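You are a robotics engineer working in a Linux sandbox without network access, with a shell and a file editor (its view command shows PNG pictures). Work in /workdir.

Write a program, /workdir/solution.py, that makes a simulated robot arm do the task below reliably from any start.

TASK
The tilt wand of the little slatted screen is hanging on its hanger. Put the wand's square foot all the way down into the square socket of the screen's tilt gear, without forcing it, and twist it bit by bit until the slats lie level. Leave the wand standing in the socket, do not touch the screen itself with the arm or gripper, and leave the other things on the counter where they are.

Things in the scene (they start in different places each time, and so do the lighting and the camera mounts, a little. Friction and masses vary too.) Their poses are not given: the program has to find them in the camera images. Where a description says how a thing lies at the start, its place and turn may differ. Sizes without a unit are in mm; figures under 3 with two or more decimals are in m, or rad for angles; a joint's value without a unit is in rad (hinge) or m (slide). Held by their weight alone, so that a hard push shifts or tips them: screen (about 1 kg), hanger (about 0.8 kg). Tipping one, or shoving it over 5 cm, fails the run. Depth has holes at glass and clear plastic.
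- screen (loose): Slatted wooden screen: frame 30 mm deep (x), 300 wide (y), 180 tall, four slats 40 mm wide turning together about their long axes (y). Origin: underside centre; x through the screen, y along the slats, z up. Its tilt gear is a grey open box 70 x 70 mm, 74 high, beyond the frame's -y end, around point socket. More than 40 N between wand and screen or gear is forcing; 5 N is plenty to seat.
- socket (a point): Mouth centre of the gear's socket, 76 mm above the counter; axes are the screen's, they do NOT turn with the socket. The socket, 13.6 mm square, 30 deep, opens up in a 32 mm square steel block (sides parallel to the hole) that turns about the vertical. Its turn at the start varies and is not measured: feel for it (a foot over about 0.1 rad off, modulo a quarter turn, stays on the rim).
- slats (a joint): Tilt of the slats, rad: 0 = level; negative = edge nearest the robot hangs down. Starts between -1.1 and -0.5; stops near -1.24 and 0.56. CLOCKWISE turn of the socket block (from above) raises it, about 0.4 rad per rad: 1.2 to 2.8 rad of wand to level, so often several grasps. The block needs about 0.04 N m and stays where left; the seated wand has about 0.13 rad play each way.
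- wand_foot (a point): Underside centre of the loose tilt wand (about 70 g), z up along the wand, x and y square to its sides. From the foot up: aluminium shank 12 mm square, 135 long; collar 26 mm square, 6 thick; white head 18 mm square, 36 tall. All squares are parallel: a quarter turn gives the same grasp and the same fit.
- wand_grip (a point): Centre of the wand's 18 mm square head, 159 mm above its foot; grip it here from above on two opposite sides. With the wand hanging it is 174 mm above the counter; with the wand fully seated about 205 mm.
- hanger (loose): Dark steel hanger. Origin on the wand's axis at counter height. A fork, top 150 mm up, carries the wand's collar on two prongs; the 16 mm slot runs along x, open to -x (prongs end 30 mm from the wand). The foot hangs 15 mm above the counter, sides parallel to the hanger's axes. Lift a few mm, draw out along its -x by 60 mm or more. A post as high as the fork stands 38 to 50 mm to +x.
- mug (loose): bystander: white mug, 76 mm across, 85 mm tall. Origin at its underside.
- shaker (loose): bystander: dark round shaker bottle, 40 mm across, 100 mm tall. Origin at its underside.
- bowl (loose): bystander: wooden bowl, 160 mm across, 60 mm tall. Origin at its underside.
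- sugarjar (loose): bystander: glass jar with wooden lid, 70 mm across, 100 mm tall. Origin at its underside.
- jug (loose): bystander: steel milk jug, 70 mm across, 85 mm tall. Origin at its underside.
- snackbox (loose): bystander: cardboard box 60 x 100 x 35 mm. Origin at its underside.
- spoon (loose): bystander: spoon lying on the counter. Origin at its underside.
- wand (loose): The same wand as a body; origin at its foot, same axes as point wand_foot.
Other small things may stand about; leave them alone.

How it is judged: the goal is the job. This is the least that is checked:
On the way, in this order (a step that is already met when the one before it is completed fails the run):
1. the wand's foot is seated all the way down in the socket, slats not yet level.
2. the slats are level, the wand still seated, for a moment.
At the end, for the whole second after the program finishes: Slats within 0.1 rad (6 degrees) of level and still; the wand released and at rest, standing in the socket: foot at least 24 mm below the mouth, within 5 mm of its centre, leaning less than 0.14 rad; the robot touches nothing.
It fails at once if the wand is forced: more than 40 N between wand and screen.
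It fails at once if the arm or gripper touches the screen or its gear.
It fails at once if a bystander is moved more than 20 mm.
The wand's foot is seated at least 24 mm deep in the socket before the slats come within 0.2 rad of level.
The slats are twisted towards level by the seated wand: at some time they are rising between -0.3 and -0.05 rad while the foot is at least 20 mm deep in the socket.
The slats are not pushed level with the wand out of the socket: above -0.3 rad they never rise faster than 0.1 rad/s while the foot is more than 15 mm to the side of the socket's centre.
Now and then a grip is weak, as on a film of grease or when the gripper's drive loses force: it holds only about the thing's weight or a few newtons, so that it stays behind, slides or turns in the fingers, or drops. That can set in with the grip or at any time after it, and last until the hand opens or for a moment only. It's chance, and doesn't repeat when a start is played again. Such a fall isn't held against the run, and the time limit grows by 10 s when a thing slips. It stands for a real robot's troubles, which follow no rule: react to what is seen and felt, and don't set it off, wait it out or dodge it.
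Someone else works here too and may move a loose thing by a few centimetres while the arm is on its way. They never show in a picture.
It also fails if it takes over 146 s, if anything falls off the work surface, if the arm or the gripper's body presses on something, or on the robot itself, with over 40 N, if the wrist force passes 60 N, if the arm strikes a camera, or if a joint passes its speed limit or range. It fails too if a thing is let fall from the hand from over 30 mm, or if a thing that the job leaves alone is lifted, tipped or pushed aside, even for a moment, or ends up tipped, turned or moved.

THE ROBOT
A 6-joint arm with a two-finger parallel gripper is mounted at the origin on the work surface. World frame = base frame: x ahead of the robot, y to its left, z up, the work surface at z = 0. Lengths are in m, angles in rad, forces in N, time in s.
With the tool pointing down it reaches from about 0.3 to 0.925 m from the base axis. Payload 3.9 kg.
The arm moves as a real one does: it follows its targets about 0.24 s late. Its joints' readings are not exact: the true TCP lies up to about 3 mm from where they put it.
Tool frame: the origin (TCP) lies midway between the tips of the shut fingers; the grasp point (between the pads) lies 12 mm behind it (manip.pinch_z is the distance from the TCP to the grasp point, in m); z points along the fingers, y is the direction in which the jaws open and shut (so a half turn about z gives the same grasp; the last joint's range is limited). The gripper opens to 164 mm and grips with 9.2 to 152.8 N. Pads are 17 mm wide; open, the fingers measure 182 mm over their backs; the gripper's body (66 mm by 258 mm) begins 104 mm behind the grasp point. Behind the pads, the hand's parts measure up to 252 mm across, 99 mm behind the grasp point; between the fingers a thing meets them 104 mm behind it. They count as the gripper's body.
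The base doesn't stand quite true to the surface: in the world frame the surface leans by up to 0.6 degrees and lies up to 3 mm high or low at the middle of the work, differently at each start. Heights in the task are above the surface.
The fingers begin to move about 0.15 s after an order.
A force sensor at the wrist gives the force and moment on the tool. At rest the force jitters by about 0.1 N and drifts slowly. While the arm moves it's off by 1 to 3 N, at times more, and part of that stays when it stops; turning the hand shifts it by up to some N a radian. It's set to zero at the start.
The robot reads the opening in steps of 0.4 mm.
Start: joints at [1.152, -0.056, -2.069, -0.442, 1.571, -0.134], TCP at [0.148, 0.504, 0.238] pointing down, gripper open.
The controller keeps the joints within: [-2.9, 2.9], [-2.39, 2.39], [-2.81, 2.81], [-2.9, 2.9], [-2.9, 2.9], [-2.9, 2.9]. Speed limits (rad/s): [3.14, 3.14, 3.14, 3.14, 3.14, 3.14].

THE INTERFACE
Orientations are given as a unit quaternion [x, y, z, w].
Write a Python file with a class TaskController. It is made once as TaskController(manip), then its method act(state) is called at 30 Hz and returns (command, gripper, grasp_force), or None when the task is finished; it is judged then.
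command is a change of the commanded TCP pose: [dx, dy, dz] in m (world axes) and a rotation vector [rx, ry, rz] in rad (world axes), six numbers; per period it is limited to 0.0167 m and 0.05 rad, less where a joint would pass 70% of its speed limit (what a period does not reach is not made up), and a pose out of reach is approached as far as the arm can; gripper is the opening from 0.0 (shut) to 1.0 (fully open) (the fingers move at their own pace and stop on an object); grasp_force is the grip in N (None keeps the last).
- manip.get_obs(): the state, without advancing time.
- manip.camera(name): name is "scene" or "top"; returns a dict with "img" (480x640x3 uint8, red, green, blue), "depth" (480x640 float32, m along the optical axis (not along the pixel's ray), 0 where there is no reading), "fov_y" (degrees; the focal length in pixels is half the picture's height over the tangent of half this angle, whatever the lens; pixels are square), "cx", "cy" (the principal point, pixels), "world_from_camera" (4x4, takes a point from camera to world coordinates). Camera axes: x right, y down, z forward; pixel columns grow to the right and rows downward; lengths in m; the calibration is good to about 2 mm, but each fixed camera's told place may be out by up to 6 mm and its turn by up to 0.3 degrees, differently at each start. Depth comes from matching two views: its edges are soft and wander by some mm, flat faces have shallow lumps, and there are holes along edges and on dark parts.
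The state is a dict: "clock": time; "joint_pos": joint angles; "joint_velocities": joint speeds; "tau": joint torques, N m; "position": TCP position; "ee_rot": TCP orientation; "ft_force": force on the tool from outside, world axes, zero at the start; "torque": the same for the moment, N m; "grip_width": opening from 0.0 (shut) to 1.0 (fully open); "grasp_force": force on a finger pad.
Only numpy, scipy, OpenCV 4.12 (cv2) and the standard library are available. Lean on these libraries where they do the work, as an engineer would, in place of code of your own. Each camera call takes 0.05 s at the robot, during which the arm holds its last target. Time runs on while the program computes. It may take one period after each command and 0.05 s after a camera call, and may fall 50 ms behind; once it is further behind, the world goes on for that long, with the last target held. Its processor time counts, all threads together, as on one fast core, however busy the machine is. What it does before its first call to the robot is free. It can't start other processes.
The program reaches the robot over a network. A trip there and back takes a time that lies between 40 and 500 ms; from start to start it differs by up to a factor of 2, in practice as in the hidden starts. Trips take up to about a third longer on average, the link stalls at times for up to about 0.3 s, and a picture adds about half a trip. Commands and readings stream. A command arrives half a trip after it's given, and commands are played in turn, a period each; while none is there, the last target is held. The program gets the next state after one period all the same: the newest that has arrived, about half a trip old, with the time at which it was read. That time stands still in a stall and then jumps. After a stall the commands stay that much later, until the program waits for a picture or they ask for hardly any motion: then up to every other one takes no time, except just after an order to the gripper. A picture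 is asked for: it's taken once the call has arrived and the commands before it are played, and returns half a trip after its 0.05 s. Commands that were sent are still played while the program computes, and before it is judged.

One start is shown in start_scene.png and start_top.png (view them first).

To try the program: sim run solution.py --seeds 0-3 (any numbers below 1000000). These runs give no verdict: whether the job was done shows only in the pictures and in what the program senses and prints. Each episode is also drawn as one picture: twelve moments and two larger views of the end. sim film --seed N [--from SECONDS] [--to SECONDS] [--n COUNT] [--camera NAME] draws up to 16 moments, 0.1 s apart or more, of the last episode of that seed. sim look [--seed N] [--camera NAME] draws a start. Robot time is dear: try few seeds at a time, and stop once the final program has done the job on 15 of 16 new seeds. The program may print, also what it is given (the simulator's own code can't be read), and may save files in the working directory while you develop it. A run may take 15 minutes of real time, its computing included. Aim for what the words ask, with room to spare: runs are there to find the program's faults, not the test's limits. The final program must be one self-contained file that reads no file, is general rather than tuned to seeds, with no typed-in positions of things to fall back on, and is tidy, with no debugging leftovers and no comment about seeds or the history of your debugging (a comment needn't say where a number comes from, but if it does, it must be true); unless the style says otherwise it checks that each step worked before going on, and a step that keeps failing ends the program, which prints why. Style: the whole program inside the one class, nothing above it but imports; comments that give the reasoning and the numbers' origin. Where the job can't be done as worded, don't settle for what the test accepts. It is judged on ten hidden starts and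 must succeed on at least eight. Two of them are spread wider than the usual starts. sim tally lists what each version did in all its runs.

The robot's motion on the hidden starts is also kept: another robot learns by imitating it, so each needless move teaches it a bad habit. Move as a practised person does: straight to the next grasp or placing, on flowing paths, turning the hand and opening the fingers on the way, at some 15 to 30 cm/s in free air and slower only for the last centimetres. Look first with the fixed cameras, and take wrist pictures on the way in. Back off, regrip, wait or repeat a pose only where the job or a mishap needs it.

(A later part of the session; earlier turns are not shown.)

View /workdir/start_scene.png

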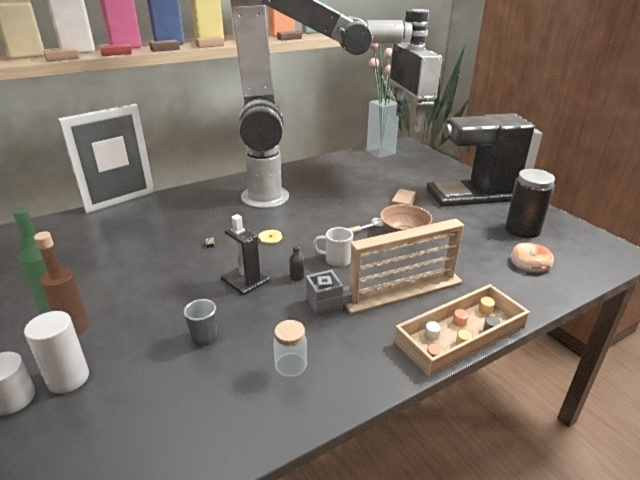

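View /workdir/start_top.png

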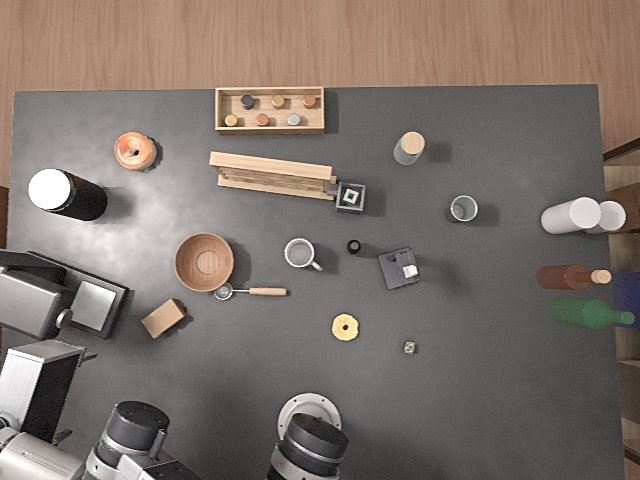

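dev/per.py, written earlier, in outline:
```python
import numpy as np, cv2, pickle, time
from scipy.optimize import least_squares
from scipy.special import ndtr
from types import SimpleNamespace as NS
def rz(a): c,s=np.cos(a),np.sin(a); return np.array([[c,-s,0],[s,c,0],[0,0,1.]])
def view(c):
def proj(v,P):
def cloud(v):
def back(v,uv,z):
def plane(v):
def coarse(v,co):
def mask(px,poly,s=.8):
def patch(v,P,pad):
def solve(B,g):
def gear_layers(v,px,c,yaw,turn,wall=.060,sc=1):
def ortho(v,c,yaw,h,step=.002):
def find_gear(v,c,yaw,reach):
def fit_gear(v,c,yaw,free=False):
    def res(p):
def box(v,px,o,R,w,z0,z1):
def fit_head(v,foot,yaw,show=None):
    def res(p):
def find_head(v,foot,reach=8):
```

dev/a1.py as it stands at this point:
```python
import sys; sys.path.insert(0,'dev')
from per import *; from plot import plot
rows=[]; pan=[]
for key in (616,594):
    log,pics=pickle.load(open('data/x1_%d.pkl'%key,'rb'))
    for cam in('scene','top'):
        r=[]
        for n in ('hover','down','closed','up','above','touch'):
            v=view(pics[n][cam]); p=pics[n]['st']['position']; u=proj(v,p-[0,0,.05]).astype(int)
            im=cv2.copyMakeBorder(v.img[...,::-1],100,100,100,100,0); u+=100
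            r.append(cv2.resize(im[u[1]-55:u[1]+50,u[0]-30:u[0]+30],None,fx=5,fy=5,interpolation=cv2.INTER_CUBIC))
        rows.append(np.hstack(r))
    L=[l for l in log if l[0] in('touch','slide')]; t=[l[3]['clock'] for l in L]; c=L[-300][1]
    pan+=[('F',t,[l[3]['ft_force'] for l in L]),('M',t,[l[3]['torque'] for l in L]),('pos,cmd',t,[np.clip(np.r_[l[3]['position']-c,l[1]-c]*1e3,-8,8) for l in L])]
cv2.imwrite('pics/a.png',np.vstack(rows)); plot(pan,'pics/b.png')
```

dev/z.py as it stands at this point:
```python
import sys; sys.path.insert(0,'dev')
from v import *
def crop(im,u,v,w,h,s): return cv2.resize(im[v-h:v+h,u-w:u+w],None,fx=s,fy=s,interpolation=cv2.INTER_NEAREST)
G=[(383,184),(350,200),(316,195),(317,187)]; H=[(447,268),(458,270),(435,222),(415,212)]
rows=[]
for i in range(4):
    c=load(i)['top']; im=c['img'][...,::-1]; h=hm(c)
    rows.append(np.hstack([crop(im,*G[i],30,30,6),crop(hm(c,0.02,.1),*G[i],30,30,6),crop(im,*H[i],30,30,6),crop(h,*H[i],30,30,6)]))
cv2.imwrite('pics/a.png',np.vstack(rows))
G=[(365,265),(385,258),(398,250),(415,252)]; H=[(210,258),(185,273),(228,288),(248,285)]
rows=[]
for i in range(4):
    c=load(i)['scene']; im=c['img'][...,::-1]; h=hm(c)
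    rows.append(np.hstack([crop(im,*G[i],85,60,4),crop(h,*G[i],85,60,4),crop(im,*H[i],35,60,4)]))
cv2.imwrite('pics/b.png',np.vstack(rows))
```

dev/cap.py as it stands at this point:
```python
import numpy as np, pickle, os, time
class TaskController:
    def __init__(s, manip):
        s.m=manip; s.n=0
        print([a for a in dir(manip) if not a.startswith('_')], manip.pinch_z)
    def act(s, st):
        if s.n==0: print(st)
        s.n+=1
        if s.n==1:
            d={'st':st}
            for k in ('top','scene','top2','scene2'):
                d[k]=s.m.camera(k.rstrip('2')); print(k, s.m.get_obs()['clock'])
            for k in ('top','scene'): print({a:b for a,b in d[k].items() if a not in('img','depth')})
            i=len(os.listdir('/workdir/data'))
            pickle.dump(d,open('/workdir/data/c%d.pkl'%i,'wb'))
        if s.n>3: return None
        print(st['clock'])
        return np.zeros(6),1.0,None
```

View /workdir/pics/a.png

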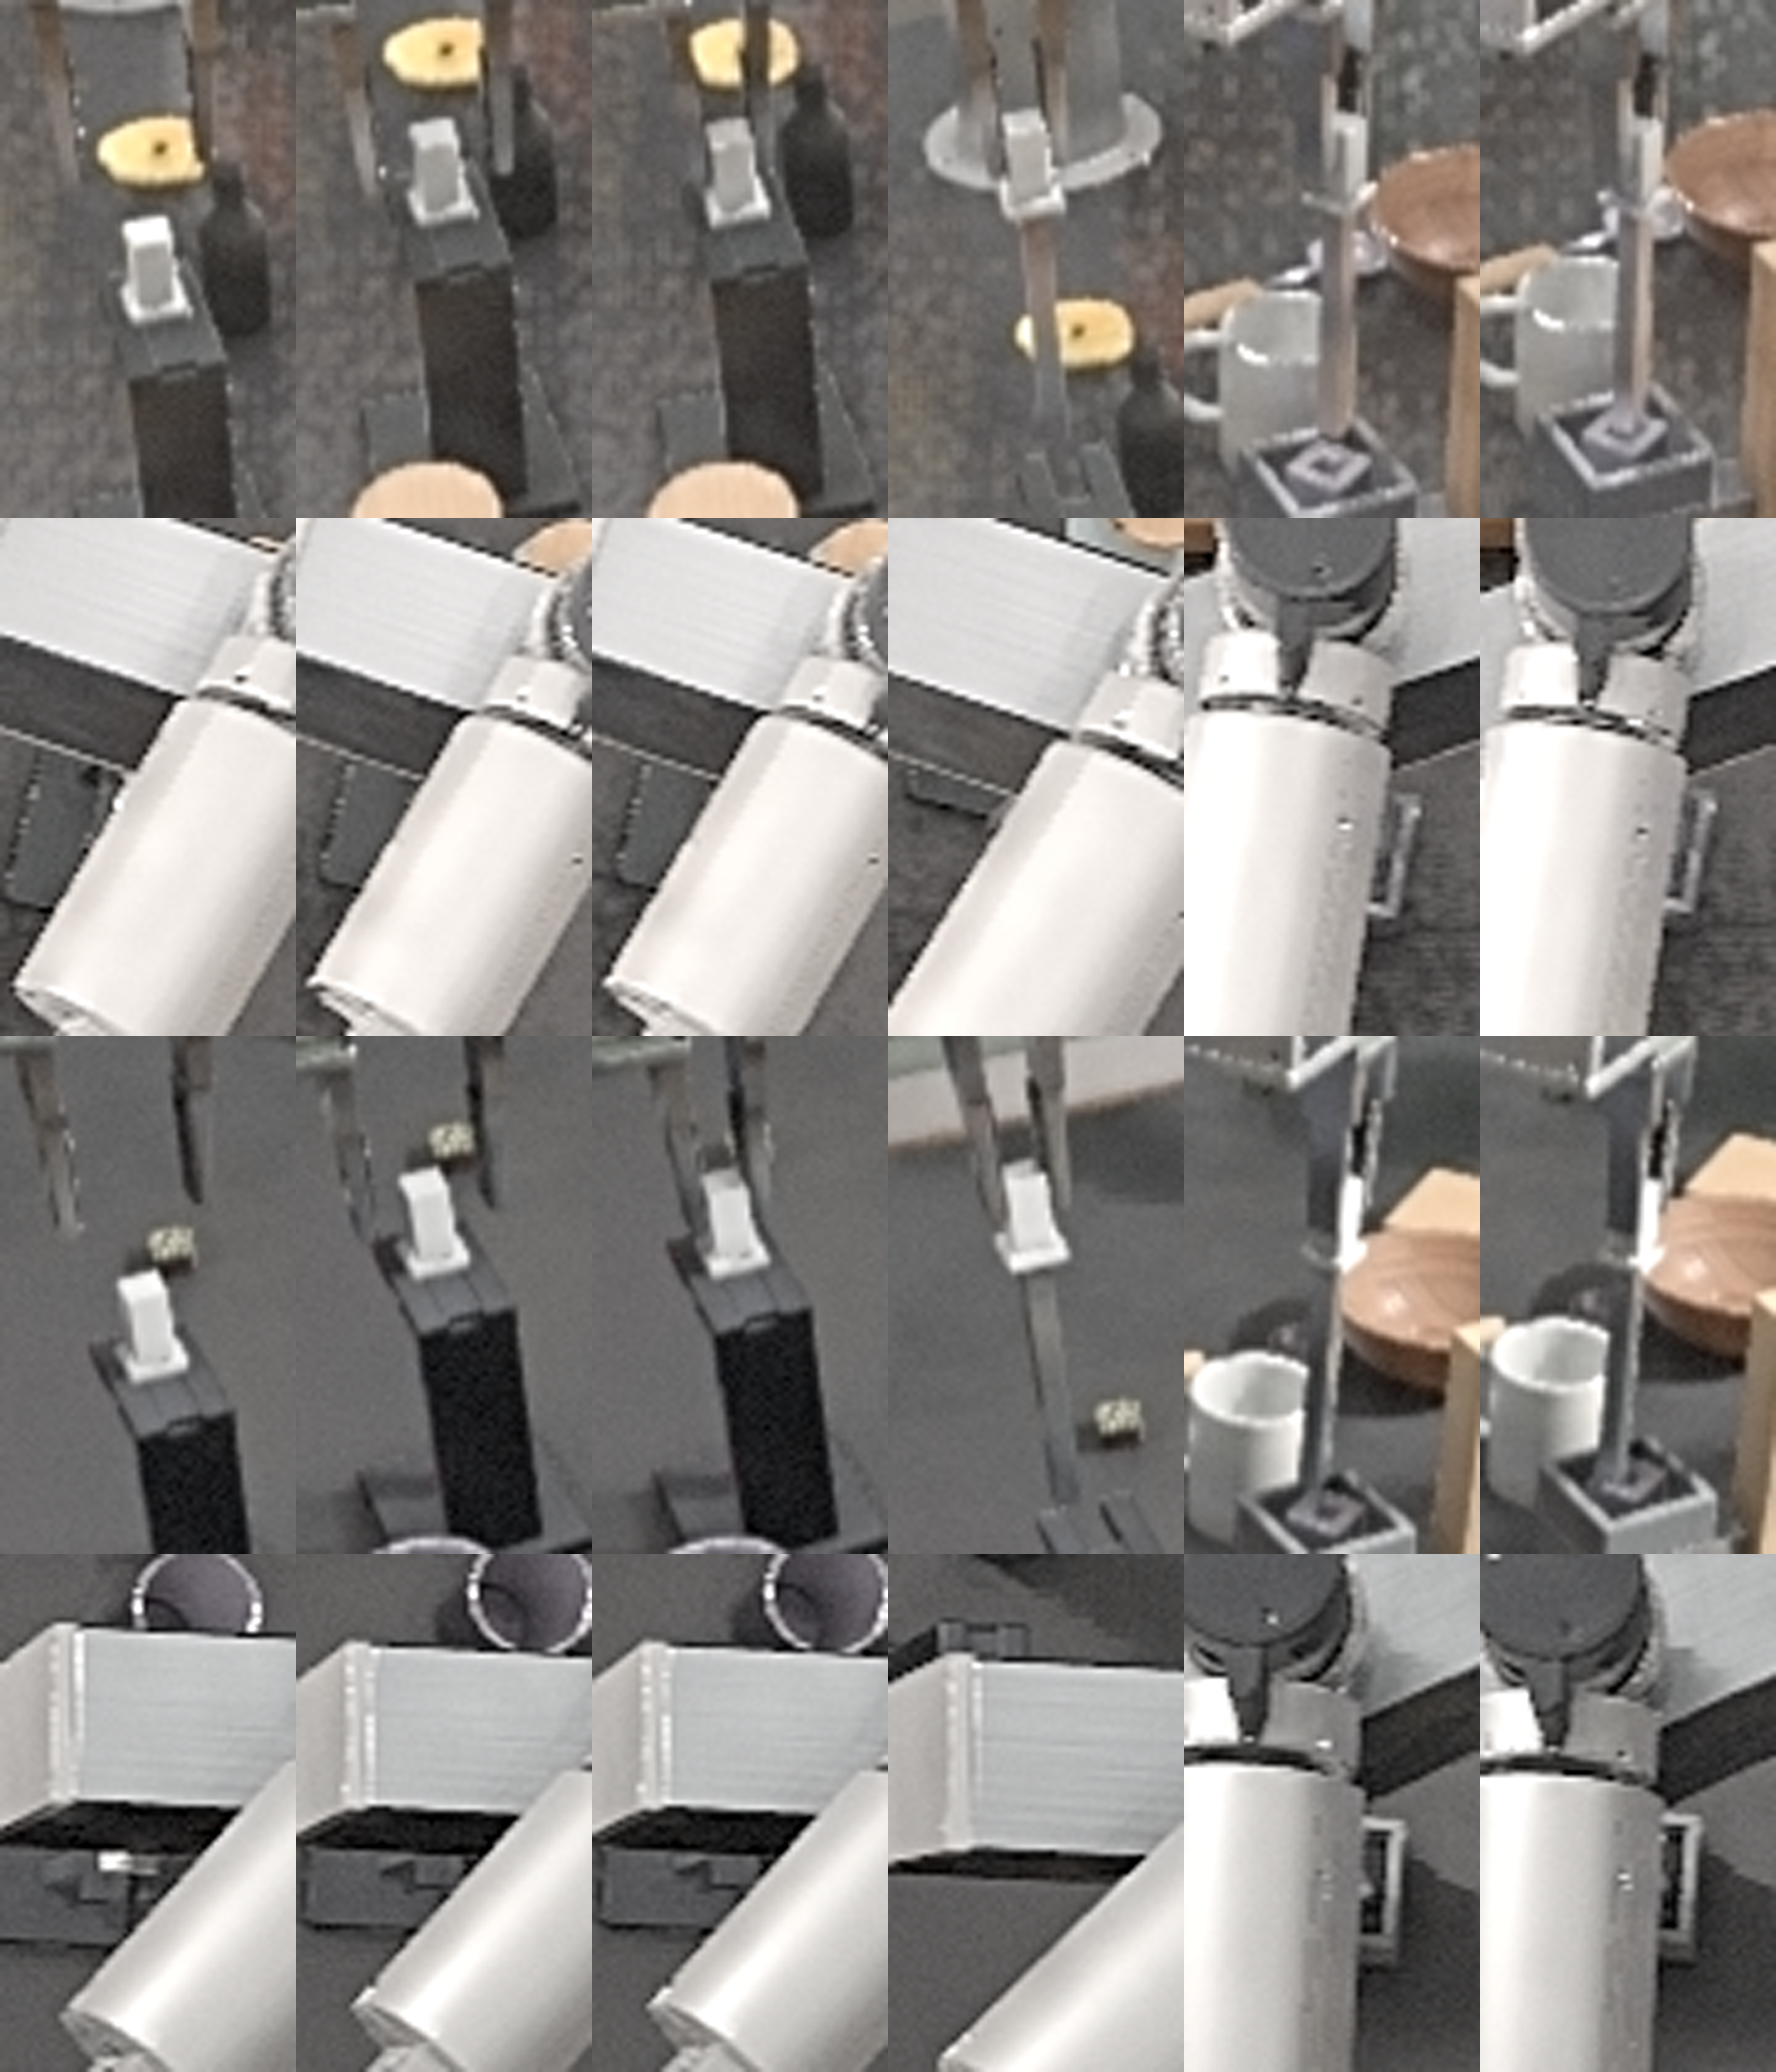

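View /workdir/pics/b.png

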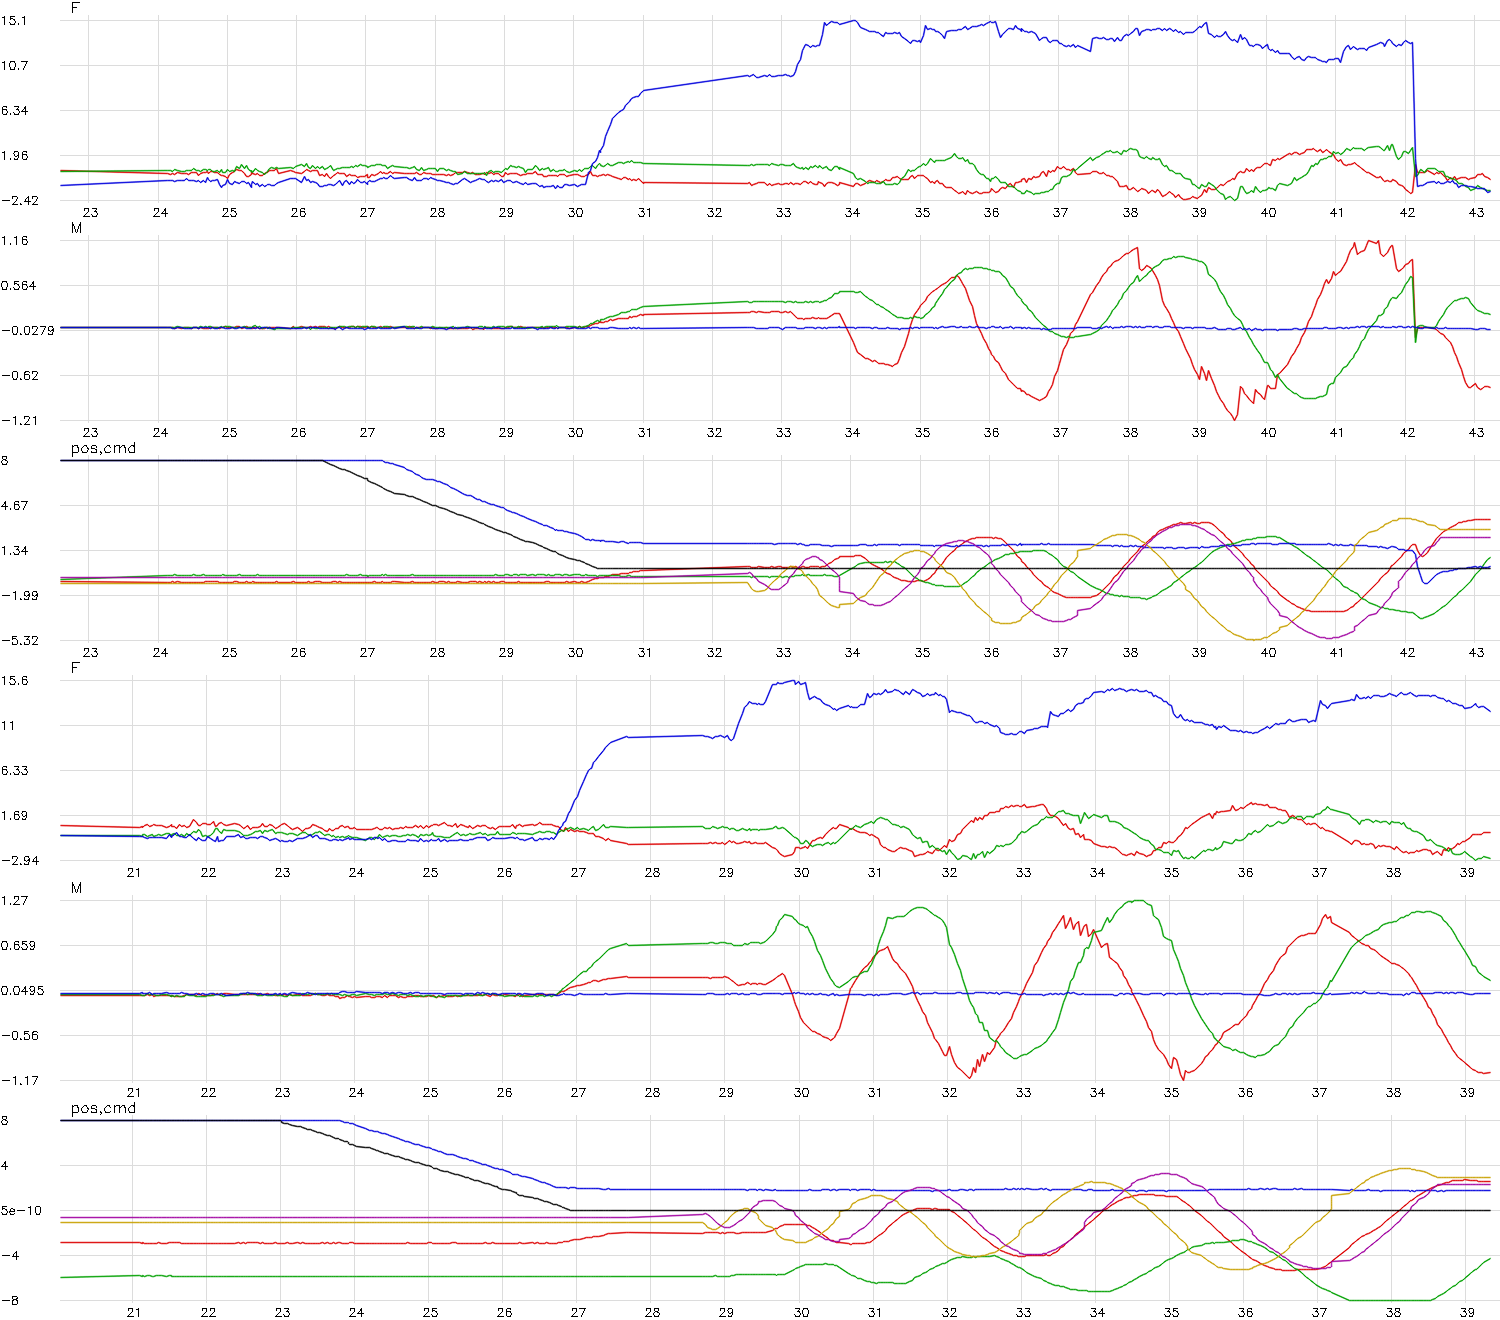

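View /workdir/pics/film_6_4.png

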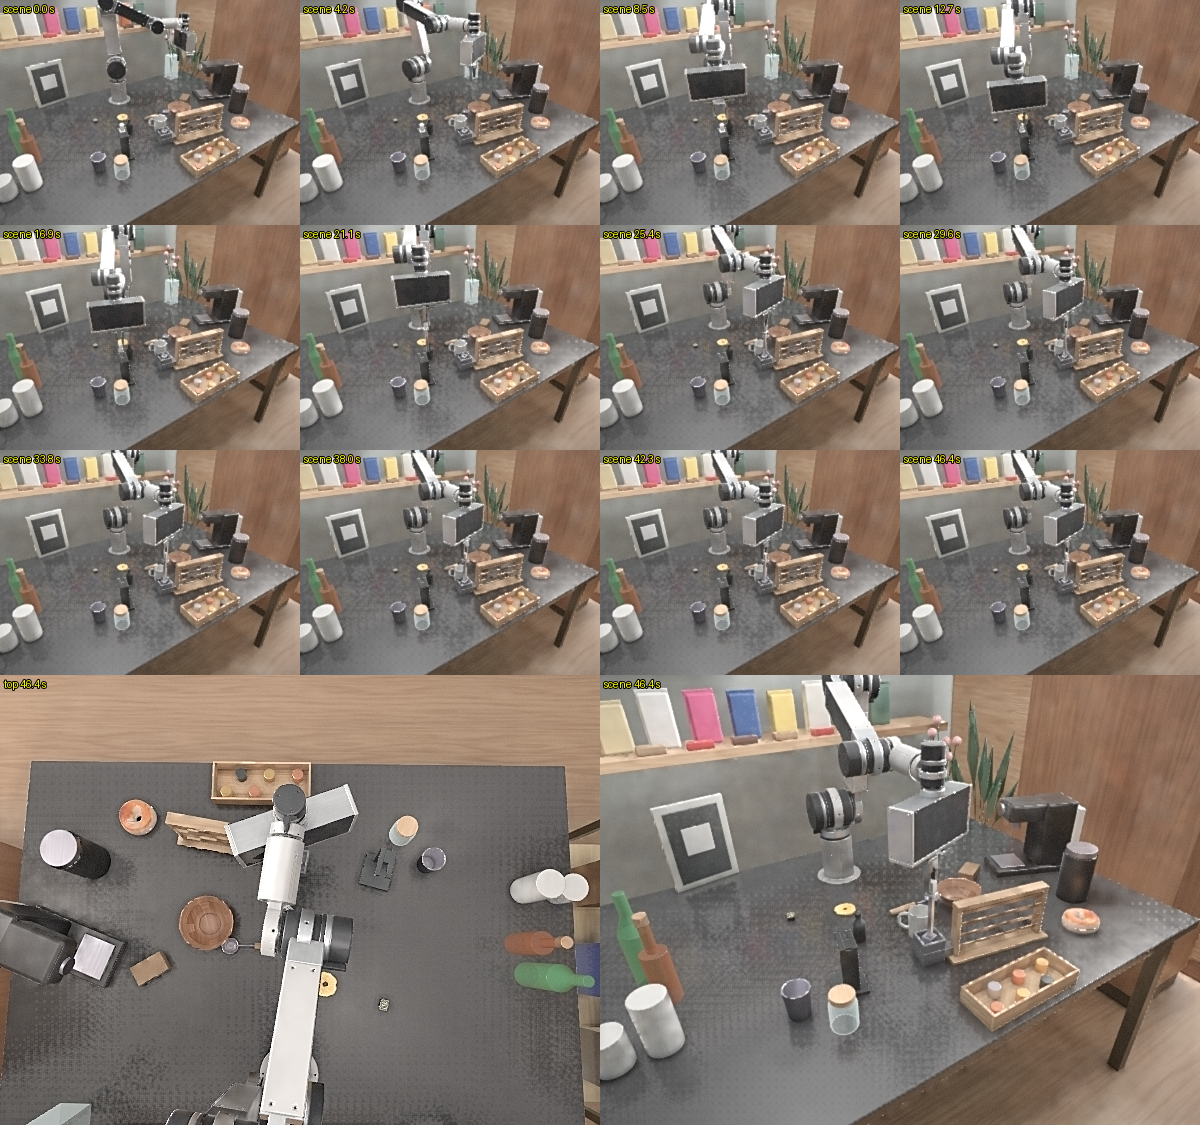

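```bash
cd /workdir; cat > dev/a2.py <<'E'
import sys; sys.path.insert(0,'dev')
from per import *
from scipy.spatial.transform import Rotation as Rot
rows=[]
for key in (616,594):
    log,pics=pickle.load(open('data/x1_%d.pkl'%key,'rb'))
    for cam in('scene','top'):
        r=[]
        for n in ('hover','down','up','above'):
            v=view(pics[n][cam]); st=pics[n]['st']; R=Rot.from_quat(st['ee_rot']).as_matrix()@np.diag([1,-1,-1]); p=st['position']
            # orthographic face texture + scatter
            Q=(cloud(v)[v.depth>0]-p)@R; Q=Q[(abs(Q[:,0])<.06)&(abs(Q[:,1])<.16)&(Q[:,2]>0)&(Q[:,2]<.3)]
            im=np.full((460,480,3),255,np.uint8)
            for q in Q*1000:
                im[int(300-q[2]),int(160+q[1])]=0; im[int(300-q[2]),int(400+q[0])]=0; im[int(380-q[0]),int(160+q[1])]=0
            cv2.rectangle(im,(160-129,380-33),(160+129,380+33),(0,0,255)); cv2.rectangle(im,(160-129,300-116),(160+129,300-240),(0,0,255)); cv2.rectangle(im,(400-33,300-116),(400+33,300-240),(0,0,255))
            r.append(im)
            F=Q[(Q[:,2]>.135)&(Q[:,2]<.2)&(abs(Q[:,1])<.11)&(abs(abs(Q[:,0])-.033)<.02)]
            E=Q[(Q[:,2]>.135)&(Q[:,2]<.2)&(abs(Q[:,0])<.02)&(abs(Q[:,1])>.11)]
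            print(key,cam,n,len(F),np.median(F[:,0])*1e3 if len(F) else 0,len(E),np.median(E[:,1])*1e3 if len(E) else 0)
        rows.append(np.hstack(r))
cv2.imwrite('pics/a.png',np.vstack(rows))
rows=[]
for i in range(4):
    d=pickle.load(open('data/c%d.pkl'%i,'rb')); o=survey(view(d['top']),view(d['scene']),lambda *a:0)
    r=[]
    for cam in ('scene','top'):
        v=view(d[cam]); g,a=o[cam][:2]; R=rz(a[0])
        Y,Z=np.meshgrid(np.arange(-.05,.4,.0005),np.arange(.22,-.04,-.0005)) if cam=='scene' else np.meshgrid(np.arange(-.05,.4,.0005),np.arange(.13,-.13,-.0005))
        P=g+(np.stack([0*Y+.028,Y,Z-.076],-1) if cam=='scene' else np.stack([Z,Y,0*Z+.104],-1))@R.T
        uv=proj(v,P).astype(np.float32); im=cv2.remap(v.img[...,::-1],uv[...,0],uv[...,1],cv2.INTER_CUBIC)
        for k in range(0,520,40): cv2.line(im,(0,k),(30,k),(0,0,255)); cv2.putText(im,'%d'%((220 if cam=='scene' else 130)-k/2),(30,k+4),0,.4,(0,0,255))
        for k in range(0,900,100): cv2.line(im,(k,0),(k,20),(0,0,255)); cv2.putText(im,'%d'%(k/2-50),(k,30),0,.4,(0,0,255))
        r.append(im[:520,:900])
    rows.append(np.hstack(r))
cv2.imwrite('pics/b.png',np.vstack(rows))
E
python3 dev/a2.py
```

View /workdir/pics/a.png

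View /workdir/pics/b.png

```text
616 scene hover 3371 26.351347677797175 61 -121.45672759751758
616 scene down 2967 26.505928604886694 63 -124.78590239783512
616 scene up 3325 26.354213132111784 64 -123.83954738208311
616 scene above 1531 26.800113999062958 487 -126.2438992507931
616 top hover 487 -37.68520186854886 7 127.070117911007
616 top down 429 -37.79811045145447 1 126.65823721916122
616 top up 467 -37.66692780124737 4 126.47361616839564
616 top above 419 -37.64208492606655 1 131.22697654588046
594 scene hover 3472 36.39160004097913 38 125.49932522242771
594 scene down 3106 35.99597283167854 42 -125.20861170076253
594 scene up 3519 37.113944368560695 62 -125.55382351193222
594 scene above 1018 32.78791131684811 496 -132.83315947050335
594 top hover 140 -36.5599846292429 164 129.67412576526183
594 top down 112 -37.93099248700746 113 132.7226992404735
594 top up 75 -35.46094161253933 171 129.41476190613065
594 top above 380 -36.32969567880623 0 0
```

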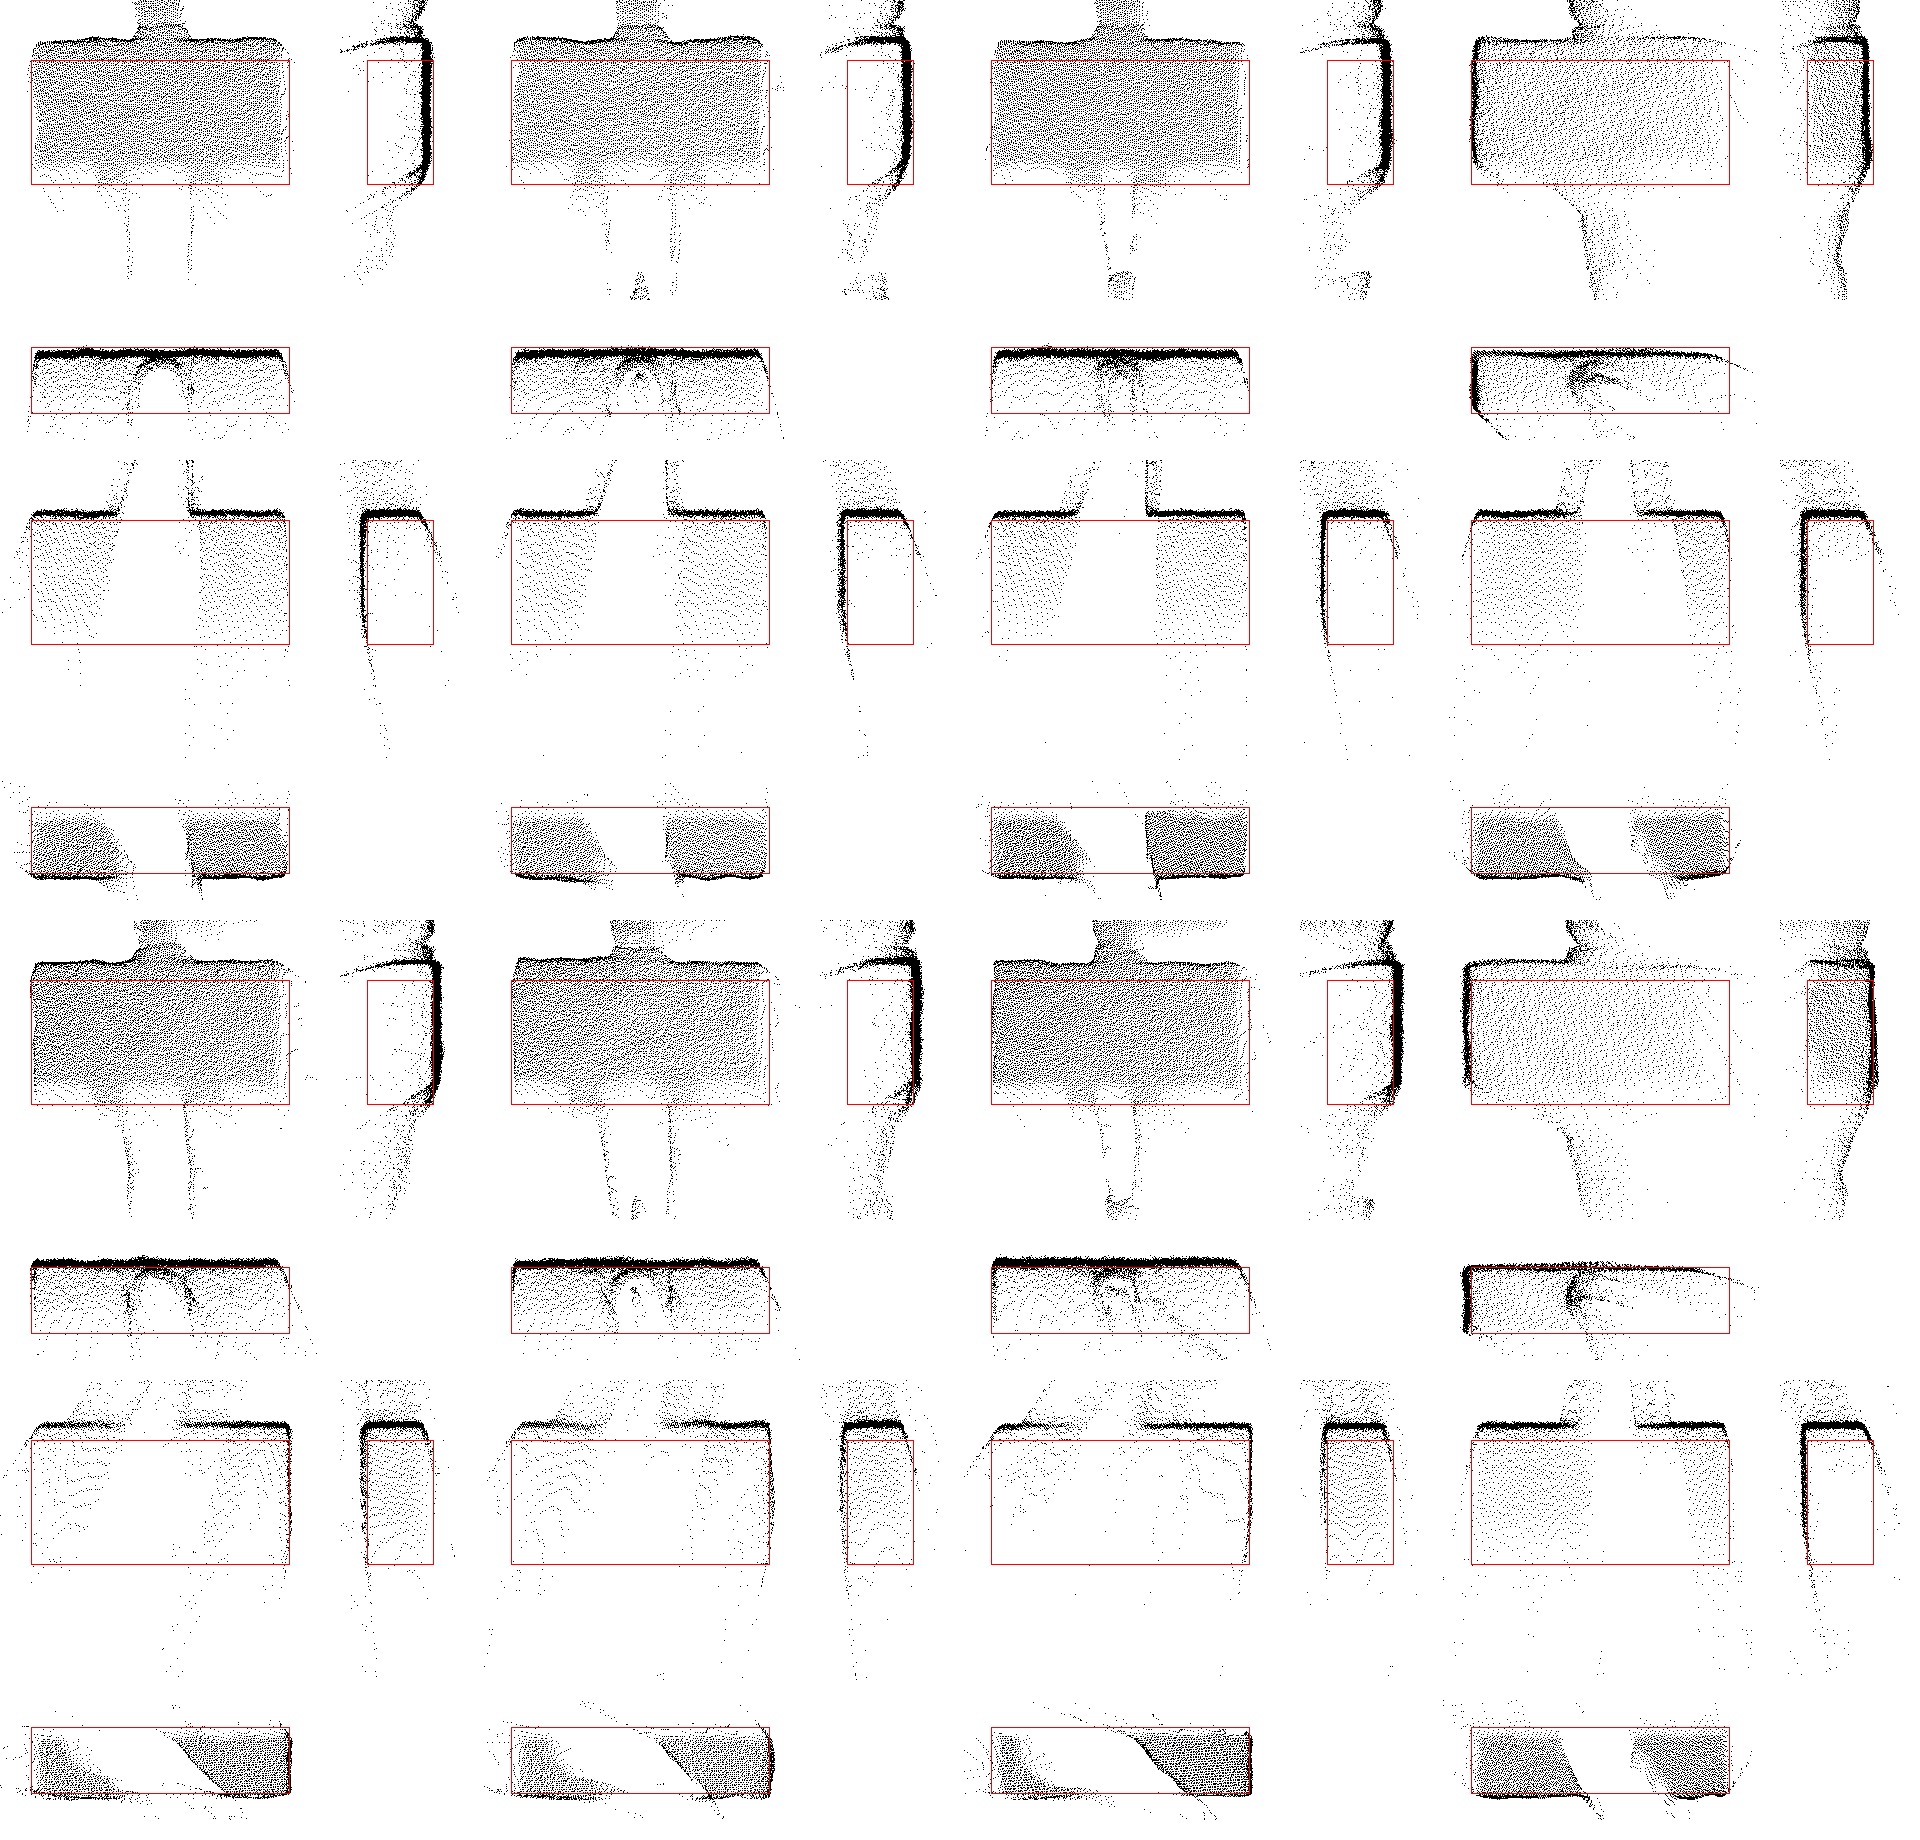

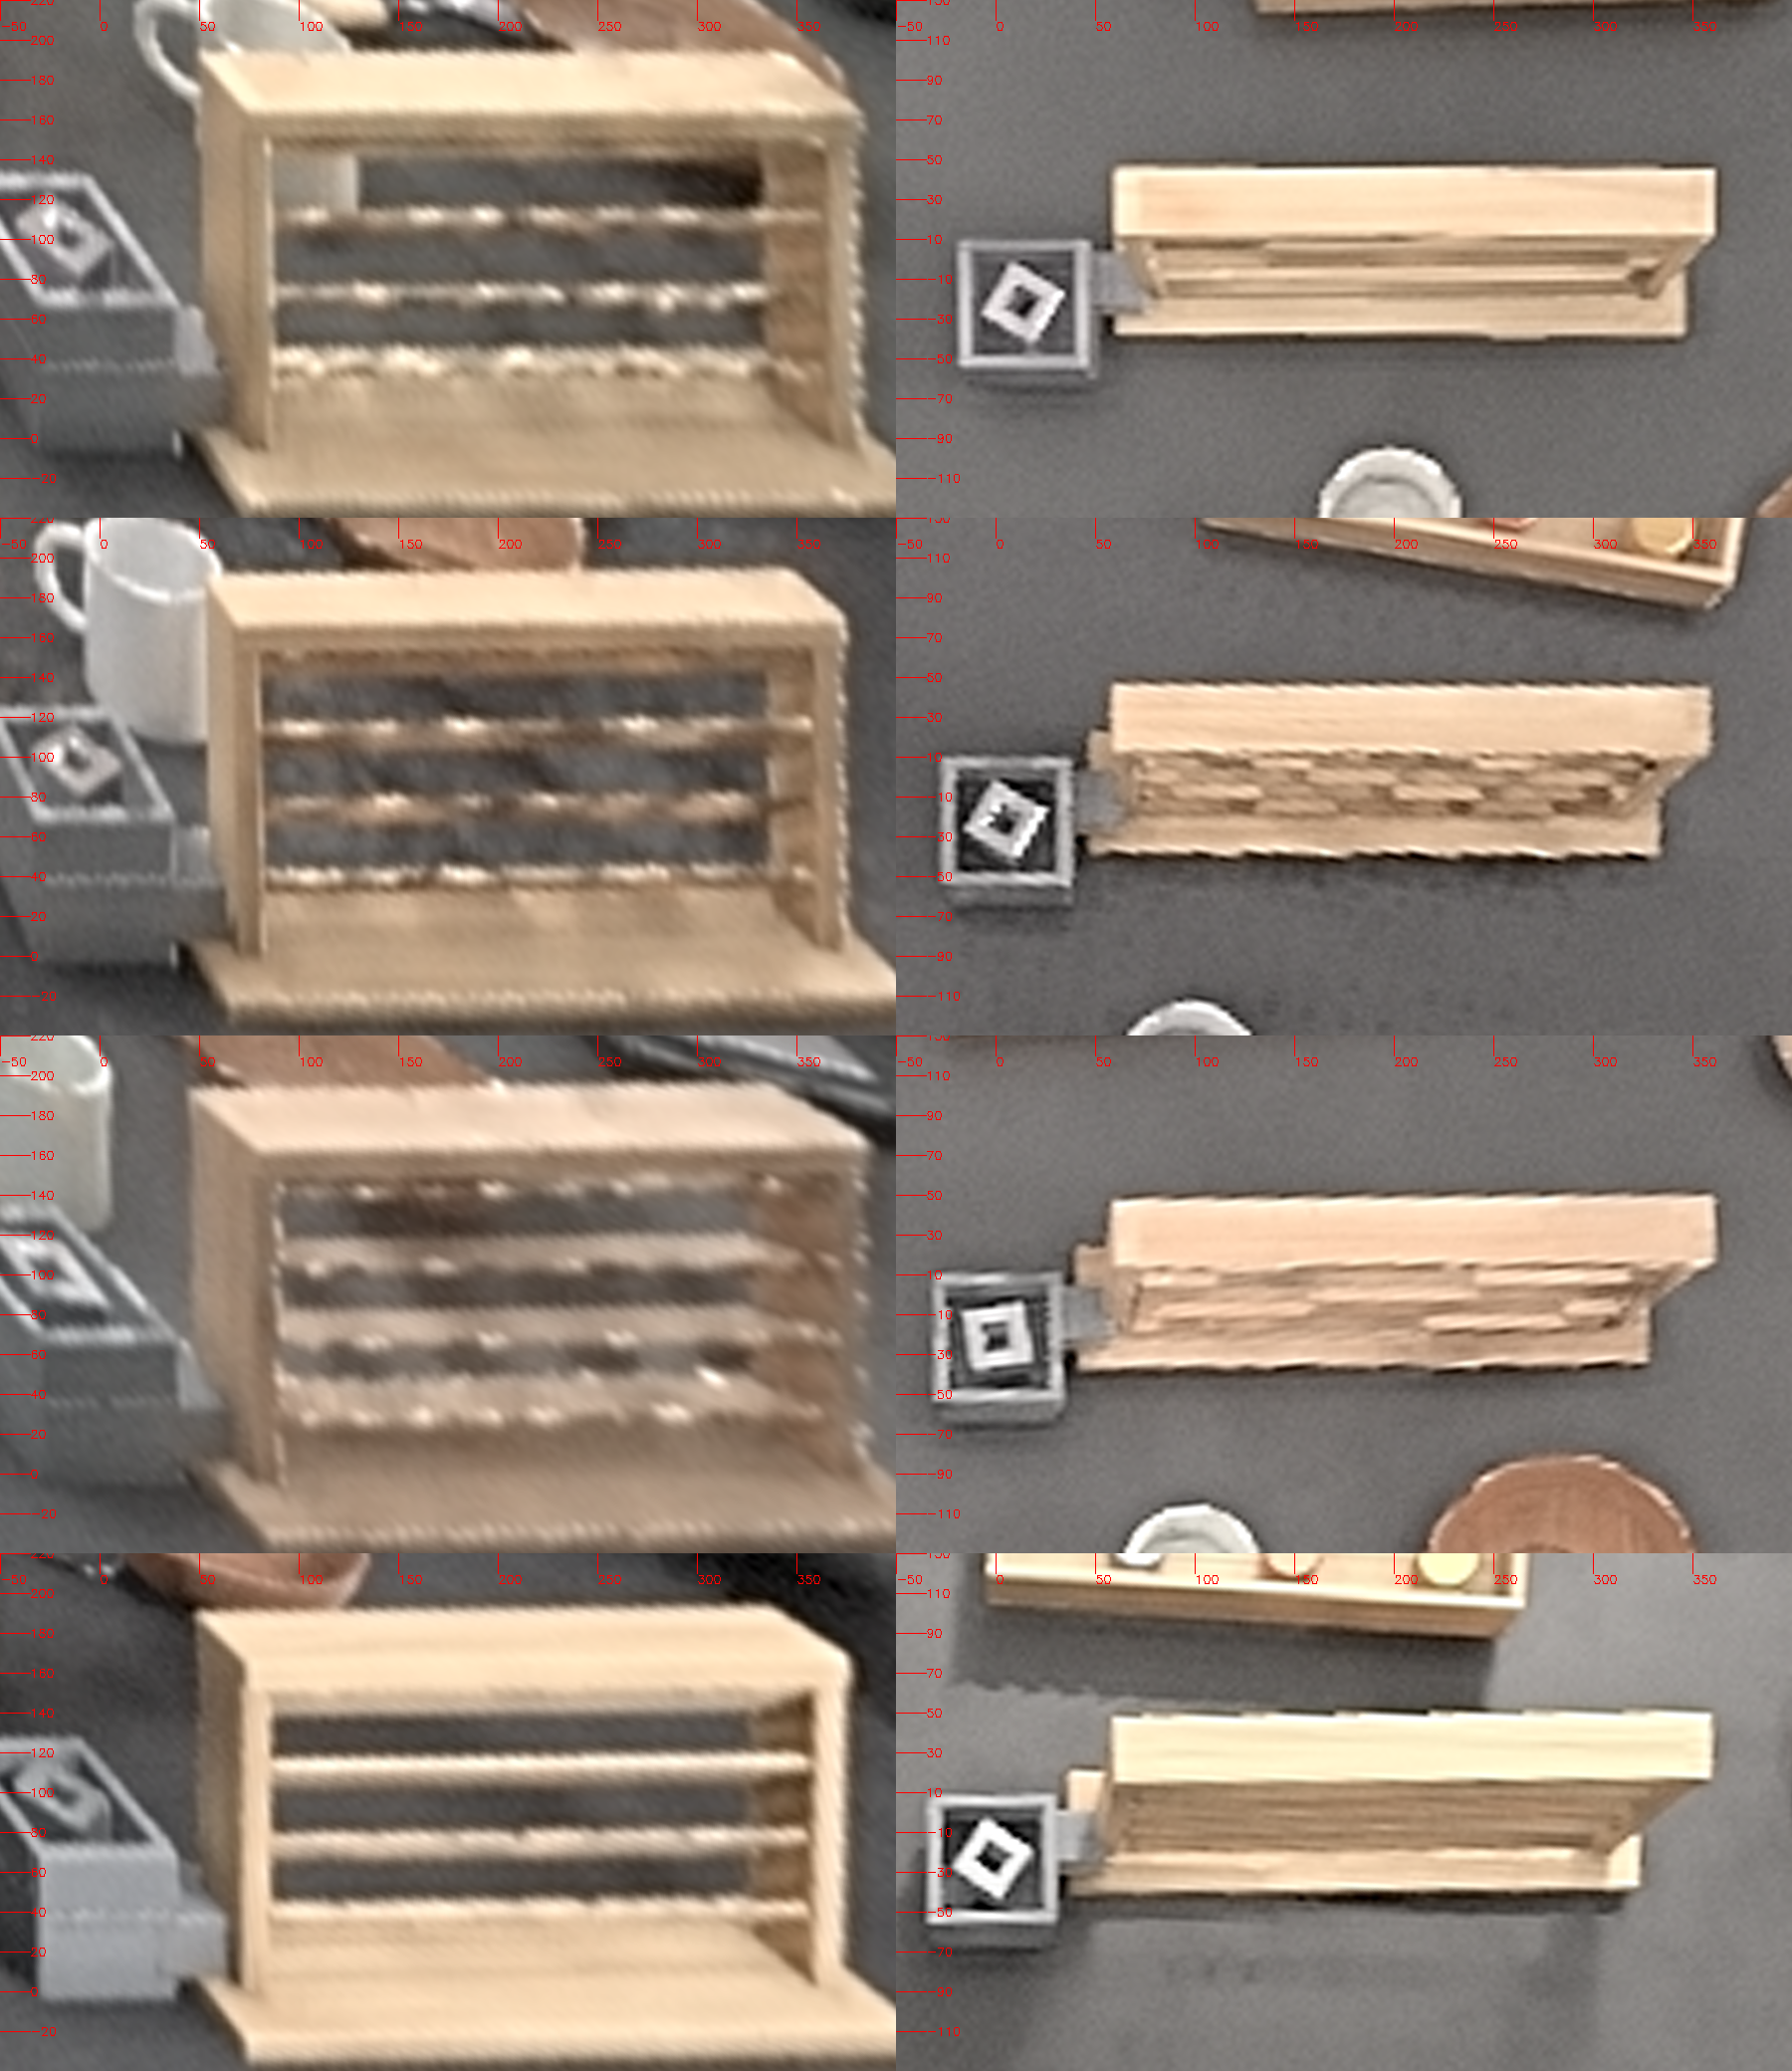

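```bash
cd /workdir; cat > dev/a3.py <<'E'
import sys; sys.path.insert(0,'dev')
from per import *
from scipy.spatial.transform import Rotation as Rot
rows=[]
for key in (616,594):
    log,pics=pickle.load(open('data/x1_%d.pkl'%key,'rb'))
    r=[]
    for n in ('hover','above'):
        v=view(pics[n]['scene']); st=pics[n]['st']; R=Rot.from_quat(st['ee_rot']).as_matrix()@np.diag([1,-1,-1]); p=st['position']
        Q=(cloud(v)[v.depth>0]-p)@R
        F=Q[(Q[:,2]>.135)&(Q[:,2]<.2)&(abs(Q[:,1])<.11)&(abs(abs(Q[:,0])-.033)<.02)]
        Y,Z=np.meshgrid(np.arange(-.2,.2,.0005),np.arange(.32,-.05,-.0005))
        uv=proj(v,p+np.stack([0*Y+np.median(F[:,0]),Y,Z],-1)@R.T).astype(np.float32); im=cv2.remap(v.img[...,::-1],uv[...,0],uv[...,1],cv2.INTER_CUBIC)[:740,:800].copy()
        for k in range(0,740,40): cv2.line(im,(0,k),(30,k),(0,0,255)); cv2.putText(im,'%d'%(320-k/2),(30,k+4),0,.4,(0,0,255))
        for k in (142,400,658): cv2.line(im,(k,0),(k,100),(0,0,255));cv2.line(im,(k,430),(k,480),(0,0,255))
        r.append(im)
    rows.append(np.hstack(r))
cv2.imwrite('pics/a.png',np.vstack(rows))
E
python3 dev/a3.py
```

View /workdir/pics/a.png

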